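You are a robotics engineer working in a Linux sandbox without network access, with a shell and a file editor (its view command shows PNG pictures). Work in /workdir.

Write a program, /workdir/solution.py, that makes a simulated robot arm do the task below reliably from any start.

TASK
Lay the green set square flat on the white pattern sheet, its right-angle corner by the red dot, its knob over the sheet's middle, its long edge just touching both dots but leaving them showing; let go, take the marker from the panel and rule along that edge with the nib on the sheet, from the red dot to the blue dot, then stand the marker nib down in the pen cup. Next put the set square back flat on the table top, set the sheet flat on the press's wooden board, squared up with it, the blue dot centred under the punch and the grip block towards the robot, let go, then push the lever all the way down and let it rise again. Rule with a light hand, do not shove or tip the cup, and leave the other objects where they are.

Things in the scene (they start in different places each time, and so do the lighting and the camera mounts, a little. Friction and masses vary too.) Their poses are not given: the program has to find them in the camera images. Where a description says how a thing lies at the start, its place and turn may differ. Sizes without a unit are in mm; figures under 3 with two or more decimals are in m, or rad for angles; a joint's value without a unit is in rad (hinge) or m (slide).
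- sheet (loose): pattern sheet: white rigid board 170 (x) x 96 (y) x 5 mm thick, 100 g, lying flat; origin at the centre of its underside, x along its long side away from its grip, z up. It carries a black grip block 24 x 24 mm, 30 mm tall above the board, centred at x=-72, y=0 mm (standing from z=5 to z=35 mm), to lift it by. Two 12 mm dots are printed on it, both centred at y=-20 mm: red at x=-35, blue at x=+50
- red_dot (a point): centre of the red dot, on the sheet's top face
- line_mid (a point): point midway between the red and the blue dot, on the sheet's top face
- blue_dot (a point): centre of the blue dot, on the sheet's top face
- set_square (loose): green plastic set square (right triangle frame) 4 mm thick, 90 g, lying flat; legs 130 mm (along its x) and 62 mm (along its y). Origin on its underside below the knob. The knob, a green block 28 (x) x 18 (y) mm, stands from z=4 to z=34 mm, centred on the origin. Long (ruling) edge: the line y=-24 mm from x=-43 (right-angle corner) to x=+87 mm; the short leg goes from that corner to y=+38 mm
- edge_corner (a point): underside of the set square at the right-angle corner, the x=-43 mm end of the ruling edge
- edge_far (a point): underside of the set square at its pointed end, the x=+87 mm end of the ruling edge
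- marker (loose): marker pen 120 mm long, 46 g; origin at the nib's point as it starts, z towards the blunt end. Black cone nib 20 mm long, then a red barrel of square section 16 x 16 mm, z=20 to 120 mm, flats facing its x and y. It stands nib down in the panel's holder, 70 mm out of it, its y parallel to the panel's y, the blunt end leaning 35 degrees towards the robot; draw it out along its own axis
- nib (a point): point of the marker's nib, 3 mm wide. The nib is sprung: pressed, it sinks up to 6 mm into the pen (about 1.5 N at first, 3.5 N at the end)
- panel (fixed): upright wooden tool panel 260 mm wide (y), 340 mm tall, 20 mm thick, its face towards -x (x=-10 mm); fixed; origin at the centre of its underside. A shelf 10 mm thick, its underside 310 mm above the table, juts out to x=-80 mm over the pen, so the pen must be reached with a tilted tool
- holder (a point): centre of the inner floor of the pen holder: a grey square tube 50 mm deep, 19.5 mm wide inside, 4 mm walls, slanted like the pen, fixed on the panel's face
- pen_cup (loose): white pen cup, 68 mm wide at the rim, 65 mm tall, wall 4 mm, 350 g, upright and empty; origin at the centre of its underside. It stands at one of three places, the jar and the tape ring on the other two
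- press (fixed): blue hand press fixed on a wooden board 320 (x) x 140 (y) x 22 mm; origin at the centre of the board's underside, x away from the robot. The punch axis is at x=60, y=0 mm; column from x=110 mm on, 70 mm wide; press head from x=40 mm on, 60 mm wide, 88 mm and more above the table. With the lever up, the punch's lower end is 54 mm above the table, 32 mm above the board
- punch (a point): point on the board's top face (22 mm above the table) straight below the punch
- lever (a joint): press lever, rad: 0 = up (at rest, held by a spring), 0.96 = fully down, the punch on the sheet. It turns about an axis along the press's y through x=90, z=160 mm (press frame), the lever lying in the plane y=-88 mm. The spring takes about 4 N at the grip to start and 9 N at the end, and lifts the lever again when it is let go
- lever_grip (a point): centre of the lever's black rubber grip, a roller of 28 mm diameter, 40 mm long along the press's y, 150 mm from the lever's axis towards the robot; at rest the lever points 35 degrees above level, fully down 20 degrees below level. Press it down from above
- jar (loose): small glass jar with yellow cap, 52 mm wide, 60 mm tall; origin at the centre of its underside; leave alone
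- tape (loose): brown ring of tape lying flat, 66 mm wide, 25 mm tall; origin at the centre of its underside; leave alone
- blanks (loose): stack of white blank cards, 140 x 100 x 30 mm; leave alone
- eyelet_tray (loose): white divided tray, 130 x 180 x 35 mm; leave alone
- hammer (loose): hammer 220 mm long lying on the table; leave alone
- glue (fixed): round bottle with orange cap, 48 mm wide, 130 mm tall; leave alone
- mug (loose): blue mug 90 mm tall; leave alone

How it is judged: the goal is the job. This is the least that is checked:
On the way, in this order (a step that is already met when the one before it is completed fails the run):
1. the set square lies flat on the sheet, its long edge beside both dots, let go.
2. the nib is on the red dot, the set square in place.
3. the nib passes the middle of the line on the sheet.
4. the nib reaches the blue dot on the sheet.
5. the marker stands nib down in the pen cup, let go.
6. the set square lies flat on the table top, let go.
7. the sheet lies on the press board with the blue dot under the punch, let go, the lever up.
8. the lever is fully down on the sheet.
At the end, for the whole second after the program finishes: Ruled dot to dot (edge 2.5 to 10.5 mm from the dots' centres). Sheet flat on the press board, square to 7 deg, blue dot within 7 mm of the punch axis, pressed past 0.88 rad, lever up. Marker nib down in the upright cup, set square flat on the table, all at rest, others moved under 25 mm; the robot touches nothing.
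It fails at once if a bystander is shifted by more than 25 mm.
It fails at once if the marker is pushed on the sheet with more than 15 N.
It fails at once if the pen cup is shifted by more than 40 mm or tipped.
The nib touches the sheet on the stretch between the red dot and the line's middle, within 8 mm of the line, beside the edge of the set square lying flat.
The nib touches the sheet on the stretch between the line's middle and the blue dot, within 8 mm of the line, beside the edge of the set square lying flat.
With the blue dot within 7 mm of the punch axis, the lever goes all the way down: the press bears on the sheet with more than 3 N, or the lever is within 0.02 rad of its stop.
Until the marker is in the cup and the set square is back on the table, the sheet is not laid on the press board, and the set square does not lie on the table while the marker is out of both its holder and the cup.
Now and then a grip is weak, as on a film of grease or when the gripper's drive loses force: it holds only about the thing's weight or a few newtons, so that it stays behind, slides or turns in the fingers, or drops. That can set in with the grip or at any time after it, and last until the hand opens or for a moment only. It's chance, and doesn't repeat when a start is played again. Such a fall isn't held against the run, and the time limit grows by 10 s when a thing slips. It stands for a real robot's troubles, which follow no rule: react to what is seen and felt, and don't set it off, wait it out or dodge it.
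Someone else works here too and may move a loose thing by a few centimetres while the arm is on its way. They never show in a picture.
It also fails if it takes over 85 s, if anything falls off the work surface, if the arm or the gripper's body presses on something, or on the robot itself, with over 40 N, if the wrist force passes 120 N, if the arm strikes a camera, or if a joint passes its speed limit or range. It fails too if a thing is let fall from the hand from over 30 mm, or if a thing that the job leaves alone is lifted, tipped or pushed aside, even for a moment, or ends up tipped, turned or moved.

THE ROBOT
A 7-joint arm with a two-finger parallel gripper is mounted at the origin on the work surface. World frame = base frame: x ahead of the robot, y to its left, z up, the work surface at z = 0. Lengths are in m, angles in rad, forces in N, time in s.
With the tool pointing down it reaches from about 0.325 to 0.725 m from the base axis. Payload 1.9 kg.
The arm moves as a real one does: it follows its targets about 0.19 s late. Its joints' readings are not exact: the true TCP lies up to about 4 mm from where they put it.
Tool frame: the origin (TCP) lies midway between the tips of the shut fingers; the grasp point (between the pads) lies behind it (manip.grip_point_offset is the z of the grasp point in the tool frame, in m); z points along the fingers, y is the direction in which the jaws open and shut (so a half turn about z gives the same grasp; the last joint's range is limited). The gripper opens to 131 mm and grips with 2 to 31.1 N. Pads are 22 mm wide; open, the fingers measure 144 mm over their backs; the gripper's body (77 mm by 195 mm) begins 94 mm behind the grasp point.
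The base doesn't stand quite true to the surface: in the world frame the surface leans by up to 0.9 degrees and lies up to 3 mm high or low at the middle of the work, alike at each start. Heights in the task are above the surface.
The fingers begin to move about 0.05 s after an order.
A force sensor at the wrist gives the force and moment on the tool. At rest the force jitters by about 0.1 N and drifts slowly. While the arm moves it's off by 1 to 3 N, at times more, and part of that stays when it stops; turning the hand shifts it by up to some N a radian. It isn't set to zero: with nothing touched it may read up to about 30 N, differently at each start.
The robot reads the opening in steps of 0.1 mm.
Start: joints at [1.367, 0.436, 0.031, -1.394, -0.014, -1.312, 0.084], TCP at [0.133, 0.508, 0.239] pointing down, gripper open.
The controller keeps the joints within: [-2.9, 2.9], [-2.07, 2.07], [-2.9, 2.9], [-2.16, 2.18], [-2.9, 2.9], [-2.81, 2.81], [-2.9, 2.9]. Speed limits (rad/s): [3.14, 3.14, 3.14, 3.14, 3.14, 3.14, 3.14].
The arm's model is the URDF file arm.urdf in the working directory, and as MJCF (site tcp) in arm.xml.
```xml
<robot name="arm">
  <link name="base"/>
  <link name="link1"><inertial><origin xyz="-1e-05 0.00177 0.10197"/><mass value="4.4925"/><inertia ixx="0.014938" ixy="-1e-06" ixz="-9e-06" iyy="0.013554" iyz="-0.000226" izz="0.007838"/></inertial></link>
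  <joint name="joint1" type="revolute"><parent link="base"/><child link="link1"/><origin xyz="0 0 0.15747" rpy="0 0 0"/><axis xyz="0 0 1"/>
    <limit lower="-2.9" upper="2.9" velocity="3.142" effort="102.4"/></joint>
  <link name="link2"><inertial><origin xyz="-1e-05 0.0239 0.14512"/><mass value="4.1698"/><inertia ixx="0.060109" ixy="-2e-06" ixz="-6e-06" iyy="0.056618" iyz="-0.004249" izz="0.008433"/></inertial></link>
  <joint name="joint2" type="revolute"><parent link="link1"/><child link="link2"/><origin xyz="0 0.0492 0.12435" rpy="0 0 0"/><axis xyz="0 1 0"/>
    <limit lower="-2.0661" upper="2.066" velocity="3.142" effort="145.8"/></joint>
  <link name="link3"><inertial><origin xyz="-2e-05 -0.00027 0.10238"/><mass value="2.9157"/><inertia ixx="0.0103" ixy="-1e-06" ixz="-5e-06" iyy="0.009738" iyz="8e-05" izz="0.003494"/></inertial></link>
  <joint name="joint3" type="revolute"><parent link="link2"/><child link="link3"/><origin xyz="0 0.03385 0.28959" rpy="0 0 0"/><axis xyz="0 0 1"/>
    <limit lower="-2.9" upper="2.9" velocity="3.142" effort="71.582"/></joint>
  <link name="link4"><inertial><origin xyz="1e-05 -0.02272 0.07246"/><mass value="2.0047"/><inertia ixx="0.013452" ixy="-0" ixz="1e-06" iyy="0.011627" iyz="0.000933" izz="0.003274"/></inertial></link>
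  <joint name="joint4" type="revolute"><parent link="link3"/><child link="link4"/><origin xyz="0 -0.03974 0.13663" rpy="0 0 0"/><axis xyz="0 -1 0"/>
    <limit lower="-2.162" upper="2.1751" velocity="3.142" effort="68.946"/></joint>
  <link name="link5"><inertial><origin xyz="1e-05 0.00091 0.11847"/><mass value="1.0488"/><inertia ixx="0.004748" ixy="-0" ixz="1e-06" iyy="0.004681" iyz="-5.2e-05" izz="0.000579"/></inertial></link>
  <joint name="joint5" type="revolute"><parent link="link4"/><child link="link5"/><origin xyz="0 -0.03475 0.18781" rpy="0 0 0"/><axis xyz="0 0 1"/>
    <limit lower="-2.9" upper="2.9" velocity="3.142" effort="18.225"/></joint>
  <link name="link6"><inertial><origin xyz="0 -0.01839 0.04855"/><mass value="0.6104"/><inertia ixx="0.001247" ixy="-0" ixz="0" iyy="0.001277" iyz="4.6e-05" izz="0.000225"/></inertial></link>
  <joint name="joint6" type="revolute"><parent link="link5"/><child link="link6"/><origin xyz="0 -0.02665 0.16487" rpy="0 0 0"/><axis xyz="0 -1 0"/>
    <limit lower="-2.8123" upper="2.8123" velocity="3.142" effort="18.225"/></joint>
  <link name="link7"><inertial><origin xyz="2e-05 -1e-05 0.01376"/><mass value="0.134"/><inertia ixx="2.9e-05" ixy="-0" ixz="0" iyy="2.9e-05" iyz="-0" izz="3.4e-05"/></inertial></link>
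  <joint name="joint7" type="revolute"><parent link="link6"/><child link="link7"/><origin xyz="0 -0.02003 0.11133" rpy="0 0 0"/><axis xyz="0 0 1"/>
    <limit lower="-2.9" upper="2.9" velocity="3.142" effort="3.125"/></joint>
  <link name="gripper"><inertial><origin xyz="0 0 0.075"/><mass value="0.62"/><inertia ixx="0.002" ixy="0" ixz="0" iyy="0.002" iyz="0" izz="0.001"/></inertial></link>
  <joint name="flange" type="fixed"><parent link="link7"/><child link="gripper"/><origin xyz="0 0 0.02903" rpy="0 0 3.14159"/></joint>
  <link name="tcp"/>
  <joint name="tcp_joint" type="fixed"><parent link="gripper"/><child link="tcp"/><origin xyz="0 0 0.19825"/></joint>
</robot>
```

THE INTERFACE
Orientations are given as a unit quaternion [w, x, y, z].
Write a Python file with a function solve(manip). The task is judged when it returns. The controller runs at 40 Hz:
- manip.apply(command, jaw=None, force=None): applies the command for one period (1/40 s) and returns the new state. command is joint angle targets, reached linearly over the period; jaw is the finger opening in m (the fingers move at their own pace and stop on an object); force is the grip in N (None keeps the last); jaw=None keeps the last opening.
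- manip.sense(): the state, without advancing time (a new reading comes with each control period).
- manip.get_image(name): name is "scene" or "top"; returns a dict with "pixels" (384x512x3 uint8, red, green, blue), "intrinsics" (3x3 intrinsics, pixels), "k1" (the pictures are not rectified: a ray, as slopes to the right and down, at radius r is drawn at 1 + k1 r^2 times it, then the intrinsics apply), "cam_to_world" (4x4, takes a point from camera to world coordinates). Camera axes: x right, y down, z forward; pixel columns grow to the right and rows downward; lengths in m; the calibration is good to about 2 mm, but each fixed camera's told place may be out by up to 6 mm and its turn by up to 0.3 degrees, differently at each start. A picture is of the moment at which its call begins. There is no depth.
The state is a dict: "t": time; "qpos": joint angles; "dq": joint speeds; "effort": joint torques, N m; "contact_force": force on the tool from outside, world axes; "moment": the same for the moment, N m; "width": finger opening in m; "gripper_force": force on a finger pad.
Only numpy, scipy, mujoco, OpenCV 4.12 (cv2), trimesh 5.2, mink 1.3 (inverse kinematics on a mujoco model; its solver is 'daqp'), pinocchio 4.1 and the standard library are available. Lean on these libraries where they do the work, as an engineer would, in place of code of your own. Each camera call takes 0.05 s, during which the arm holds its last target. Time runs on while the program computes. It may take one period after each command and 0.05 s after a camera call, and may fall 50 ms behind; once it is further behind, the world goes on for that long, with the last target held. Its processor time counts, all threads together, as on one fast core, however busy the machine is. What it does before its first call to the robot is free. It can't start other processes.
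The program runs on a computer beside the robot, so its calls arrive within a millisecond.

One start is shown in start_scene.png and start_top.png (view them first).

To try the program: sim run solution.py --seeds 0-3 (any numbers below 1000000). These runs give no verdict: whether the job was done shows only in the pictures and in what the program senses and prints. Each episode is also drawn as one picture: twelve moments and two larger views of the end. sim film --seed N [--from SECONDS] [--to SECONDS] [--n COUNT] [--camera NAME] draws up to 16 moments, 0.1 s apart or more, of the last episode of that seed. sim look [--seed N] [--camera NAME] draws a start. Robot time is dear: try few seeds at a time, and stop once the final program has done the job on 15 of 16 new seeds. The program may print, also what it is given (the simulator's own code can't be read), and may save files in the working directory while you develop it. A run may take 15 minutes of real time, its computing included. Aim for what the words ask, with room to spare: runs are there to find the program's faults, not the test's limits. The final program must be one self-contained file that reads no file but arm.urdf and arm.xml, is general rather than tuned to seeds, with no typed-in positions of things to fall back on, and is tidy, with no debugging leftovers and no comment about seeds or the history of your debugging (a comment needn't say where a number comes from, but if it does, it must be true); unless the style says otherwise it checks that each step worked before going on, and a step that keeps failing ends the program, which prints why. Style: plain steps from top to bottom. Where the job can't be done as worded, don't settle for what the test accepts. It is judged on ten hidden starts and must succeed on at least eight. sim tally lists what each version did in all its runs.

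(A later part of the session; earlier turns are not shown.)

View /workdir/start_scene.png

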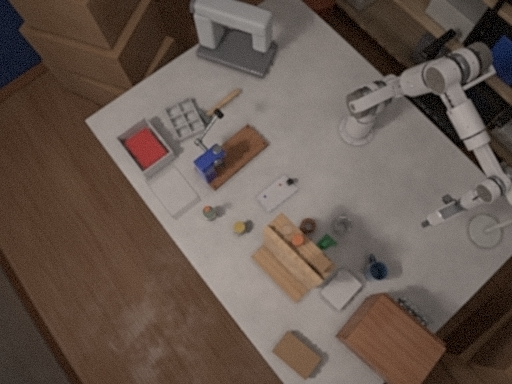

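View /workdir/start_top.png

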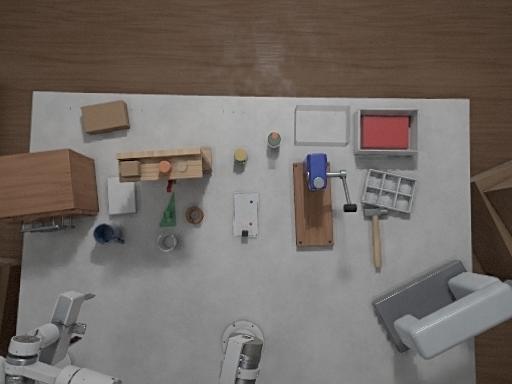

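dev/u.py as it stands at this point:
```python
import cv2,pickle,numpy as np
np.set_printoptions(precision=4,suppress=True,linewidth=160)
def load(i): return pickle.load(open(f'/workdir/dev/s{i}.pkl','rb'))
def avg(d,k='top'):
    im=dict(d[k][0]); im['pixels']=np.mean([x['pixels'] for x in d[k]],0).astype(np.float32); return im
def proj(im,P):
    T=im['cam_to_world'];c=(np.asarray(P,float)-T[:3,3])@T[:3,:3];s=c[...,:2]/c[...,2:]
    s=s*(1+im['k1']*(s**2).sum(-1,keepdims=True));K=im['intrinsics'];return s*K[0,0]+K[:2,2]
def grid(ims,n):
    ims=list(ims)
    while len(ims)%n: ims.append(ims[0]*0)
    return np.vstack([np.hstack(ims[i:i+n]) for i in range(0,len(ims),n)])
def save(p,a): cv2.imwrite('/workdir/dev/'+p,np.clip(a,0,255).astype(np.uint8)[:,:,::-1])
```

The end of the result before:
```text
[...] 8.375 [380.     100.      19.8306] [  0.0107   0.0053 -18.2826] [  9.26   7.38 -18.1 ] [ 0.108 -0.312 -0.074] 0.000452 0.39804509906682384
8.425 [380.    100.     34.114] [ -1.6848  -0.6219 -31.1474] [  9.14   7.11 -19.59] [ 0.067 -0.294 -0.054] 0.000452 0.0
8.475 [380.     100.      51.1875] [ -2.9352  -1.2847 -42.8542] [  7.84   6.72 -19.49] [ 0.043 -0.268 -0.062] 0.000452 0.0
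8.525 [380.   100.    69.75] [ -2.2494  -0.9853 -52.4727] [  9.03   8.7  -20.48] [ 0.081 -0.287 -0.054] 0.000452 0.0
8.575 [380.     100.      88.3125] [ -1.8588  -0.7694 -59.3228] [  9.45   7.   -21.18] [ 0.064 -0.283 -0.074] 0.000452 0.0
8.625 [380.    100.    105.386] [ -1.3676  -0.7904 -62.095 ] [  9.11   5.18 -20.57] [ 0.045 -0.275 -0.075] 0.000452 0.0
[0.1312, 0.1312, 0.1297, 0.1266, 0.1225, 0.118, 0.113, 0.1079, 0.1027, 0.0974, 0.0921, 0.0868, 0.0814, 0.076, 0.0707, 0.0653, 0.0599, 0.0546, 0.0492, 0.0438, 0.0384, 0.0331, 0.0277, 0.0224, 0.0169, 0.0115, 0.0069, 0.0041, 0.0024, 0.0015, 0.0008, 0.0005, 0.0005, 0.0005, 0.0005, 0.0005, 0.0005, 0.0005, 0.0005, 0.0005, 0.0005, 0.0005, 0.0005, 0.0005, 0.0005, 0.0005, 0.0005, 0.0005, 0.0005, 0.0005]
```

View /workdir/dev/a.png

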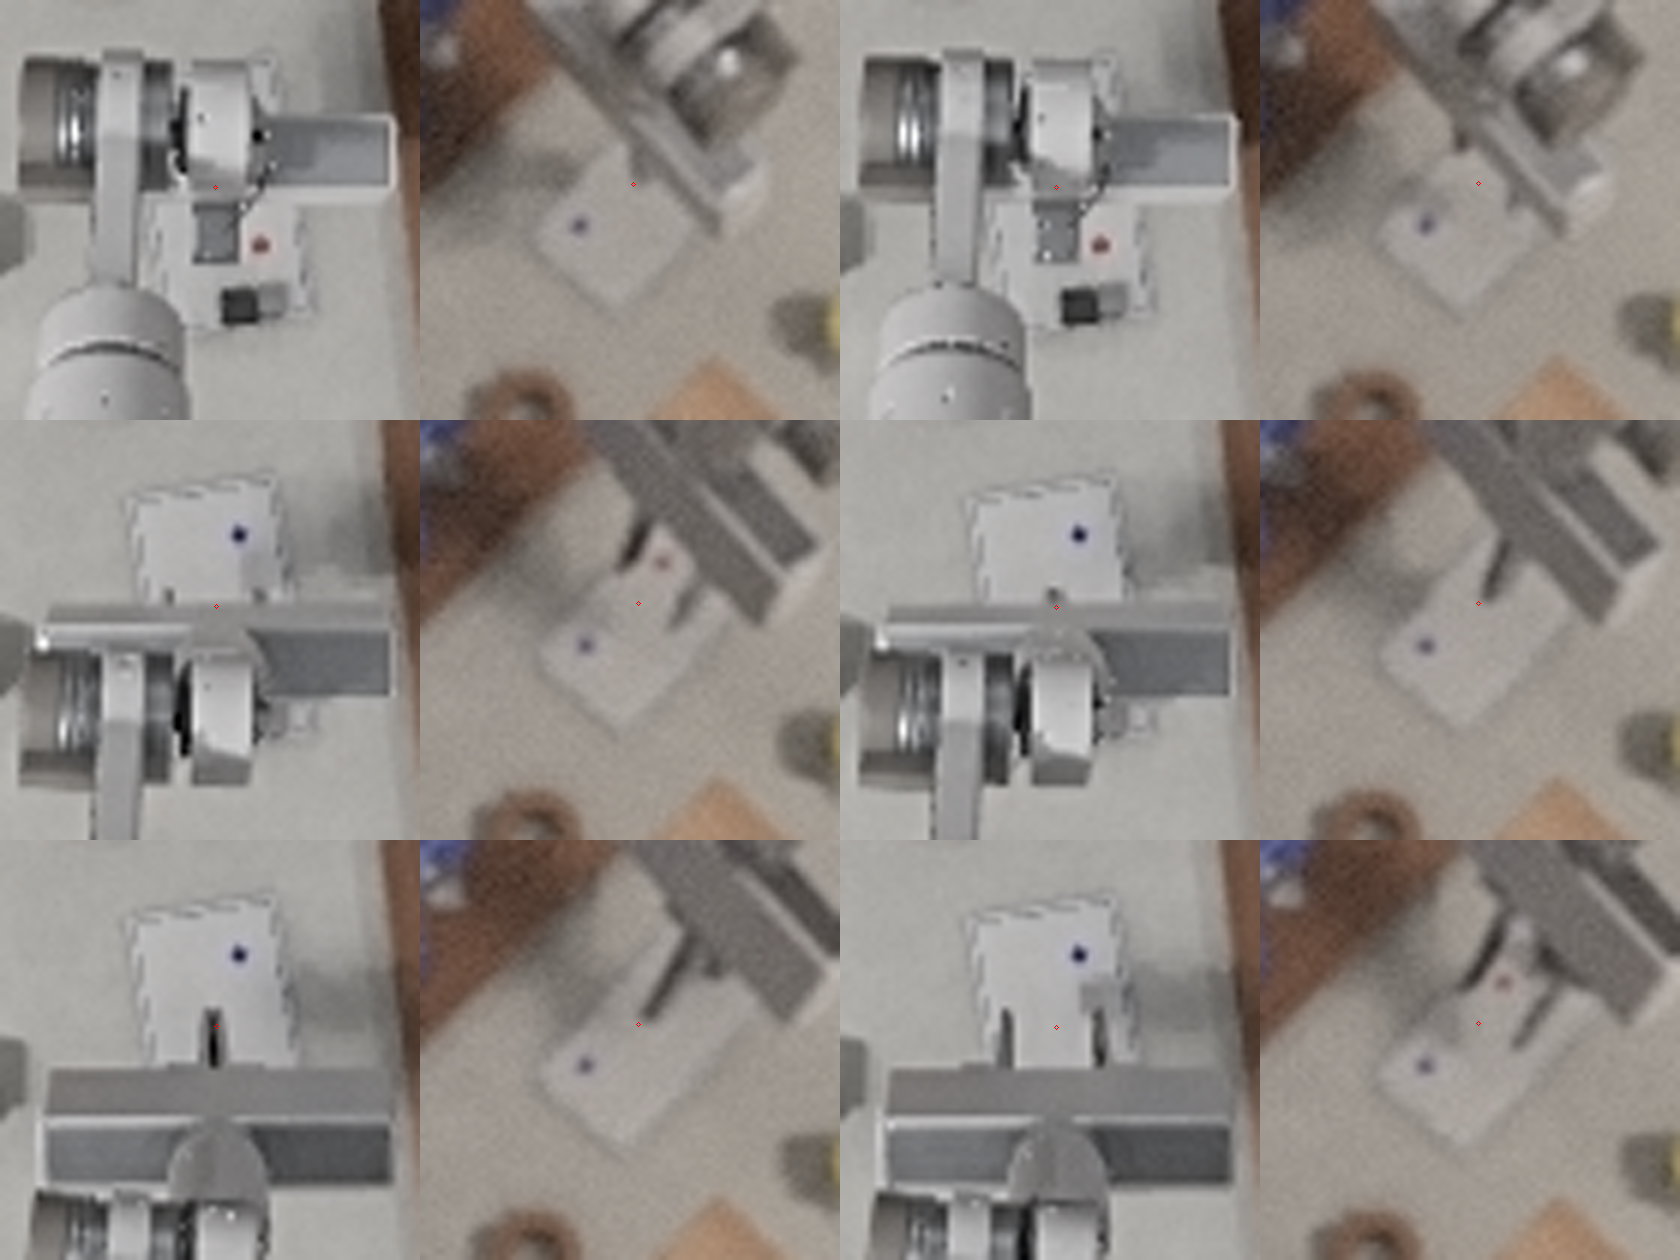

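```bash
cd /workdir/dev; cat > v.py <<'E'
import itertools, cv2, numpy as np
from scipy.optimize import least_squares
from scipy.spatial.transform import Rotation
MM=1e-3
def pose(x=0.,y=0.,z=0.,yaw=0.,pitch=0.,roll=0.):
    T=np.eye(4); T[:3,:3]=Rotation.from_euler('ZYX',[yaw,pitch,roll]).as_matrix(); T[:3,3]=x,y,z; return T
def place(T,P): return np.asarray(P,float)@T[:3,:3].T+T[:3,3]
def yaw_of(T): return np.arctan2(T[1,0],T[0,0])
def box(x,y,z): return np.array(list(itertools.product(x,y,z)))*MM
def prism(o,z): return np.array([(x,y,h) for x,y in o for h in z])*MM
class View:
    def __init__(s,im):
        s.K,s.k1,s.T=im['intrinsics'],im['k1'],im['cam_to_world']
        rgb=im['pixels'].astype(np.float32)
        g=np.median(rgb[120:290:4,120:400:4].reshape(-1,3),0); rgb=rgb/g
        s.rgb=rgb; s.luma=cv2.cvtColor(rgb,cv2.COLOR_RGB2GRAY)
        s.chroma=rgb-s.luma[...,None]
        s.tint=s.chroma/(cv2.GaussianBlur(s.luma,(0,0),1.)[...,None]+.03)
    def pixel(s,P):
        c=(np.asarray(P,float)-s.T[:3,3])@s.T[:3,:3];r=c[...,:2]/c[...,2:]
        return r*(1+s.k1*(r**2).sum(-1,keepdims=True))*s.K[0,0]+s.K[:2,2]
    def point(s,uv,z):
        d=(np.asarray(uv,float)-s.K[:2,2])/s.K[0,0];r=d
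        for _ in range(4): r=d/(1+s.k1*(r**2).sum(-1,keepdims=True))
        ray=np.concatenate([r,np.ones_like(r[...,:1])],-1)@s.T[:3,:3].T
        return s.T[:3,3]+ray*(z-s.T[2,3])/ray[...,2:]
    def cover(s,parts,T,G):
        out=0
        for p in parts:
            h=cv2.convexHull(s.pixel(place(T,p)).astype(np.float32))[:,0]
            e=np.roll(h,-1,0)-h; n=e[:,::-1]*[1,-1]/(np.hypot(*e.T)[:,None]+1e-9)
            out=np.maximum(out,np.clip(.5-(G@n.T-(n*h).sum(1)).max(-1),0,1))
        return out
    def fit(s,score,parts,f,x0,blur=.9):
        uv=s.pixel(place(f(x0),np.vstack(parts))); a=(uv.min(0)-6).astype(int); b=(uv.max(0)+7).astype(int)
        G=np.stack(np.meshgrid(np.arange(a[0],b[0]),np.arange(a[1],b[1])),-1); o=score[a[1]:b[1],a[0]:b[0]]
        def res(x):
            m=cv2.GaussianBlur(s.cover(parts,f(x),G),(0,0),blur); s.gain=(m*o).sum()/(m*m).sum(); return (m*s.gain-o).ravel()
        r=least_squares(lambda x:res((x-100)*.01+x0),np.full(len(x0),100.),diff_step=2e-4,max_nfev=15,xtol=1e-5)
        return (r.x-100)*.01+x0,1-2*r.cost/(o*o).sum()
    def ortho(s,img,T,xr,yr,z,st=.5):
        X,Y=np.meshgrid(np.arange(xr[1],xr[0],-st),np.arange(yr[1],yr[0],-st),indexing='ij')
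        return cv2.remap(img,s.pixel(place(T,np.stack([X,Y,0*X+z],-1)*MM)).astype(np.float32),None,cv2.INTER_CUBIC)
SQ=[prism([(-43,-24),(87,-24),(-43,38)],(0,4)),box((-14,14),(-9,9),(4,34))]
E
cat > t1.py <<'E'
from u import *; from v import *
import time
A=[];B=[];C=[];D=[]
for i in range(14):
    V=View(avg(load(i))); g=V.tint[...,1]-V.tint[...,0]*.7-V.tint[...,2]*.3
    n,l,st,c=cv2.connectedComponentsWithStats((g>.25).astype(np.uint8)&(V.tint[...,1]>V.tint[...,2]))
    k=1+np.argmax(st[1:,4]); p=V.point(c[k],.005); t=time.time()
    x,q=V.fit(np.maximum(g,0),SQ,lambda x:pose(x[0],x[1],0,x[2]*10),np.array([p[0],p[1],0]))
    T=pose(x[0],x[1],0,x[2]*10)
    print(i,x,q,V.gain,time.time()-t)
    A.append(V.ortho(V.rgb,T,(-65,105),(-50,60),4,.25)); B.append(V.ortho(g/V.gain,T,(-65,105),(-50,60),4,.25))
a=np.mean(A,0)*200;b=np.repeat(np.mean(B,0)[...,None],3,2)*200
pts=np.array([((60-y)*4,(105-x)*4) for x,y in[(-43,-24),(87,-24),(-43,38)]])
for z in(a,b): cv2.polylines(z,[pts],True,(255,0,0))
V=View(load(3)['top'][0]);ch=cv2.resize(V.chroma[150:235,150:260]*500+128,None,fx=8,fy=8,interpolation=cv2.INTER_NEAREST)
save('a.png',np.hstack([a,b,ch]))
E
python3 t1.py
```

View /workdir/dev/a.png

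```text
0 [ 0.5568  0.2829 -0.0102] 0.9472581222241165 0.3104892407000857 0.026469945907592773
1 [0.4759 0.2783 0.0372] 0.9554739269234683 0.3154000206759021 0.024733304977416992
2 [0.4625 0.3257 0.0144] 0.9467905800535471 0.28776609906620826 0.01692485809326172
3 [0.4807 0.2898 0.0139] 0.9595718516234818 0.2978462586296211 0.014384746551513672
4 [ 0.4516  0.3498 -0.0335] 0.9634275086329784 0.33798592399076016 0.0234224796295166
5 [0.4349 0.353  0.0047] 0.9419396201037102 0.2721744563192273 0.019220352172851562
6 [ 0.509   0.3239 -0.0149] 0.9546641994120849 0.2711728323156422 0.019158363342285156
7 [0.5217 0.3016 0.0049] 0.9576097648751798 0.32180327597156916 0.015205144882202148
8 [ 0.4802  0.3188 -0.0026] 0.9555500428895488 0.3157820404639992 0.012181758880615234
9 [ 0.4809  0.2817 -0.0147] 0.9495753265836315 0.2953104658274568 0.02083873748779297
10 [ 0.4517  0.2591 -0.0138] 0.9556451186302468 0.25596973419286273 0.01637125015258789
11 [0.4604 0.285  0.0124] 0.9571721119322677 0.31984134882191523 0.015880584716796875
12 [ 0.4501  0.271  -0.0013] 0.9620368764875665 0.3109493612807285 0.012699365615844727
13 [0.4799 0.3286 0.0061] 0.9534160434137596 0.21802728408474856 0.0235593318939209
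```

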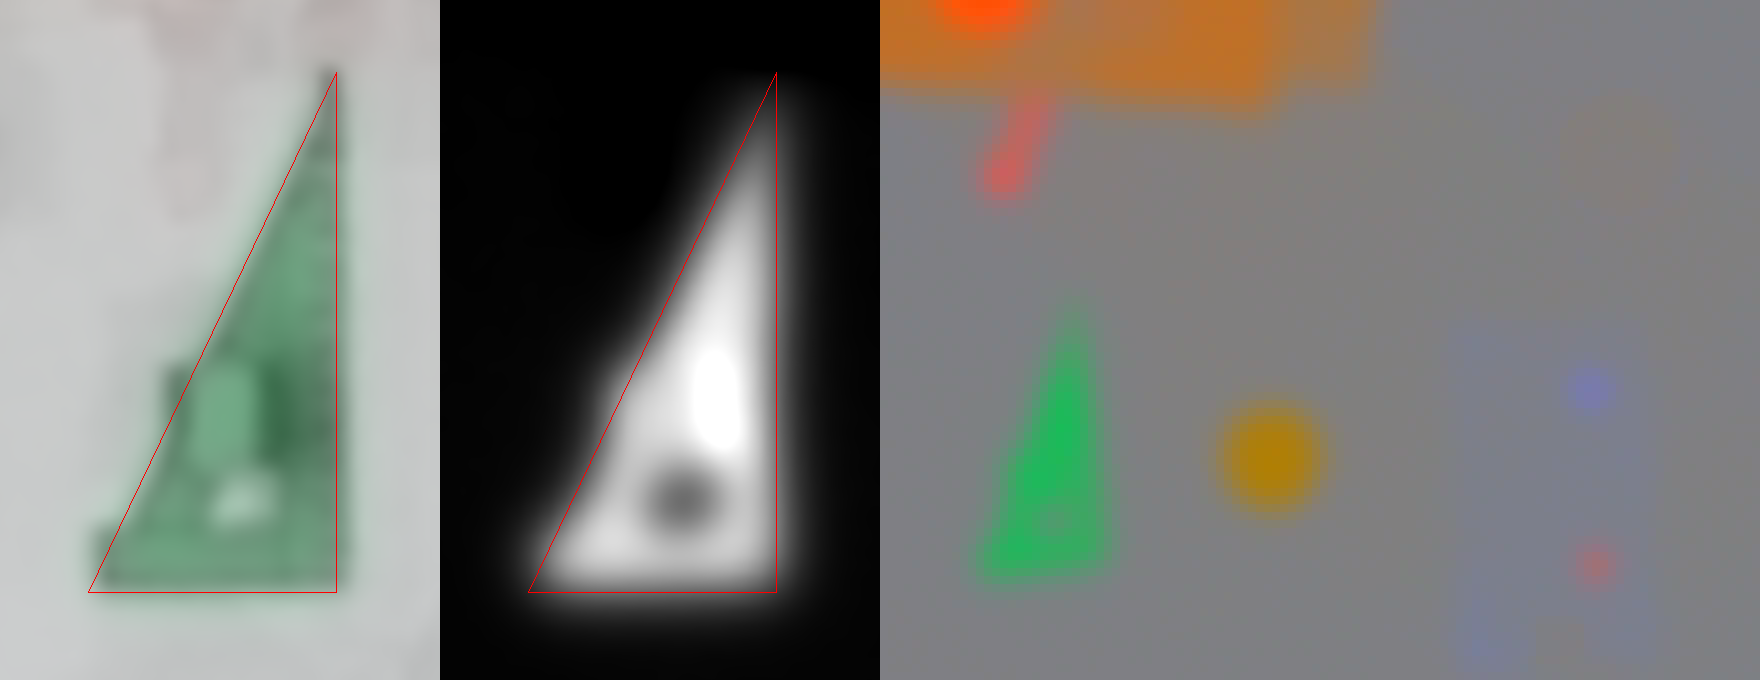

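```bash
cd /workdir/dev; cat > t1.py <<'E'
from u import *; from v import *
def sq(w,w2):
    h=lambda x:-24+(87-x)*62/130
    xe=87-w*130/62; d=w*1.108
    return [prism([(-43,-24),(87,-24),(xe,-24+w),(-43,-24+w)],(0,4)),box((-43,-43+w2),(-24,38),(0,4)),prism([(-43,38),(87,-24),(87-d*130/62,-24),(-43,38-d)],(0,4)),prism([(-14,-24),(87,-24),(-14,h(-14))],(0,4)),box((-14,14),(-9,9),(4,34))]
Vs=[View(avg(load(i))) for i in range(14)]
def run(w,w2,bl,norm):
  A=[];B=[];Q=[];X=[]
  for V in Vs:
    g=V.tint@[-.7,1,-.3]
    n,l,st,c=cv2.connectedComponentsWithStats((g>.15).astype(np.uint8)&(V.tint[...,1]>V.tint[...,2]))
    k=1+np.argmax(st[1:,4]); p=V.point(c[k],.005)
    g=(V.chroma@[-.7,1,-.3]/cv2.GaussianBlur(V.luma,(0,0),bl)**norm).astype(np.float32)
    x,q=V.fit(np.maximum(g,0),sq(w,w2),lambda x:pose(x[0],x[1],0,x[2]*10),np.array([p[0],p[1],0]),bl)
    T=pose(x[0],x[1],0,x[2]*10);Q.append(q);X.append(x)
    A.append(V.ortho(V.rgb,T,(-65,105),(-50,60),4,.25))
  print(w,w2,bl,norm,np.median(Q),min(Q),np.mean(X,0)*1e3); return A
for a in[(14,14,1.3,1),(14,14,1.3,.5),(14,14,1.3,0),(14,14,1.1,.6),(14,14,1.5,.6),(16,16,1.3,.6),(18,16,1.3,.6),(12,12,1.3,.6),(16,16,1.3,.7)]: A=run(*a)
A=[np.mean(A,0)]+A[:7]
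pts=np.array([((60-y)*4,(105-x)*4) for x,y in[(-43,-24),(87,-24),(-43,38)]])
A=[cv2.polylines(z*200,[pts],True,(255,0,0)) for z in A]
save('a.png',grid(A,4))
o=[]
for i in (0,4,7,12):
    V=Vs[i];o.append(V.ortho(V.rgb,np.eye(4),(330,800),(-430,520),0,1)*170)
save('b.png',grid(o,2))
E
python3 t1.py
```

View /workdir/dev/a.png

View /workdir/dev/b.png

```text
14 14 1.3 1 0.9692934016212194 0.9602037592979787 [478.5119 303.1849   1.1133]
14 14 1.3 0.5 0.9719772333504929 0.9552767717224231 [478.397  303.2459   1.0317]
14 14 1.3 0 0.9619019578184649 0.9408651146949838 [478.2668 303.3902   0.879 ]
14 14 1.1 0.6 0.9605049674204247 0.9440379519457203 [478.5255 303.206    1.0353]
14 14 1.5 0.6 0.9808361937090797 0.9671202469761679 [478.307  303.2613   1.0182]
16 16 1.3 0.6 0.9802718469286373 0.9694826496850425 [478.2858 303.2407   1.1325]
18 16 1.3 0.6 0.9823524605951325 0.9733038643065289 [478.2846 303.237    1.146 ]
12 12 1.3 0.6 0.9579028916781533 0.9372291087101026 [478.5402 303.3208   0.7648]
16 16 1.3 0.7 0.9798345471082894 0.9705987364550382 [478.3162 303.2154   1.1327]
```

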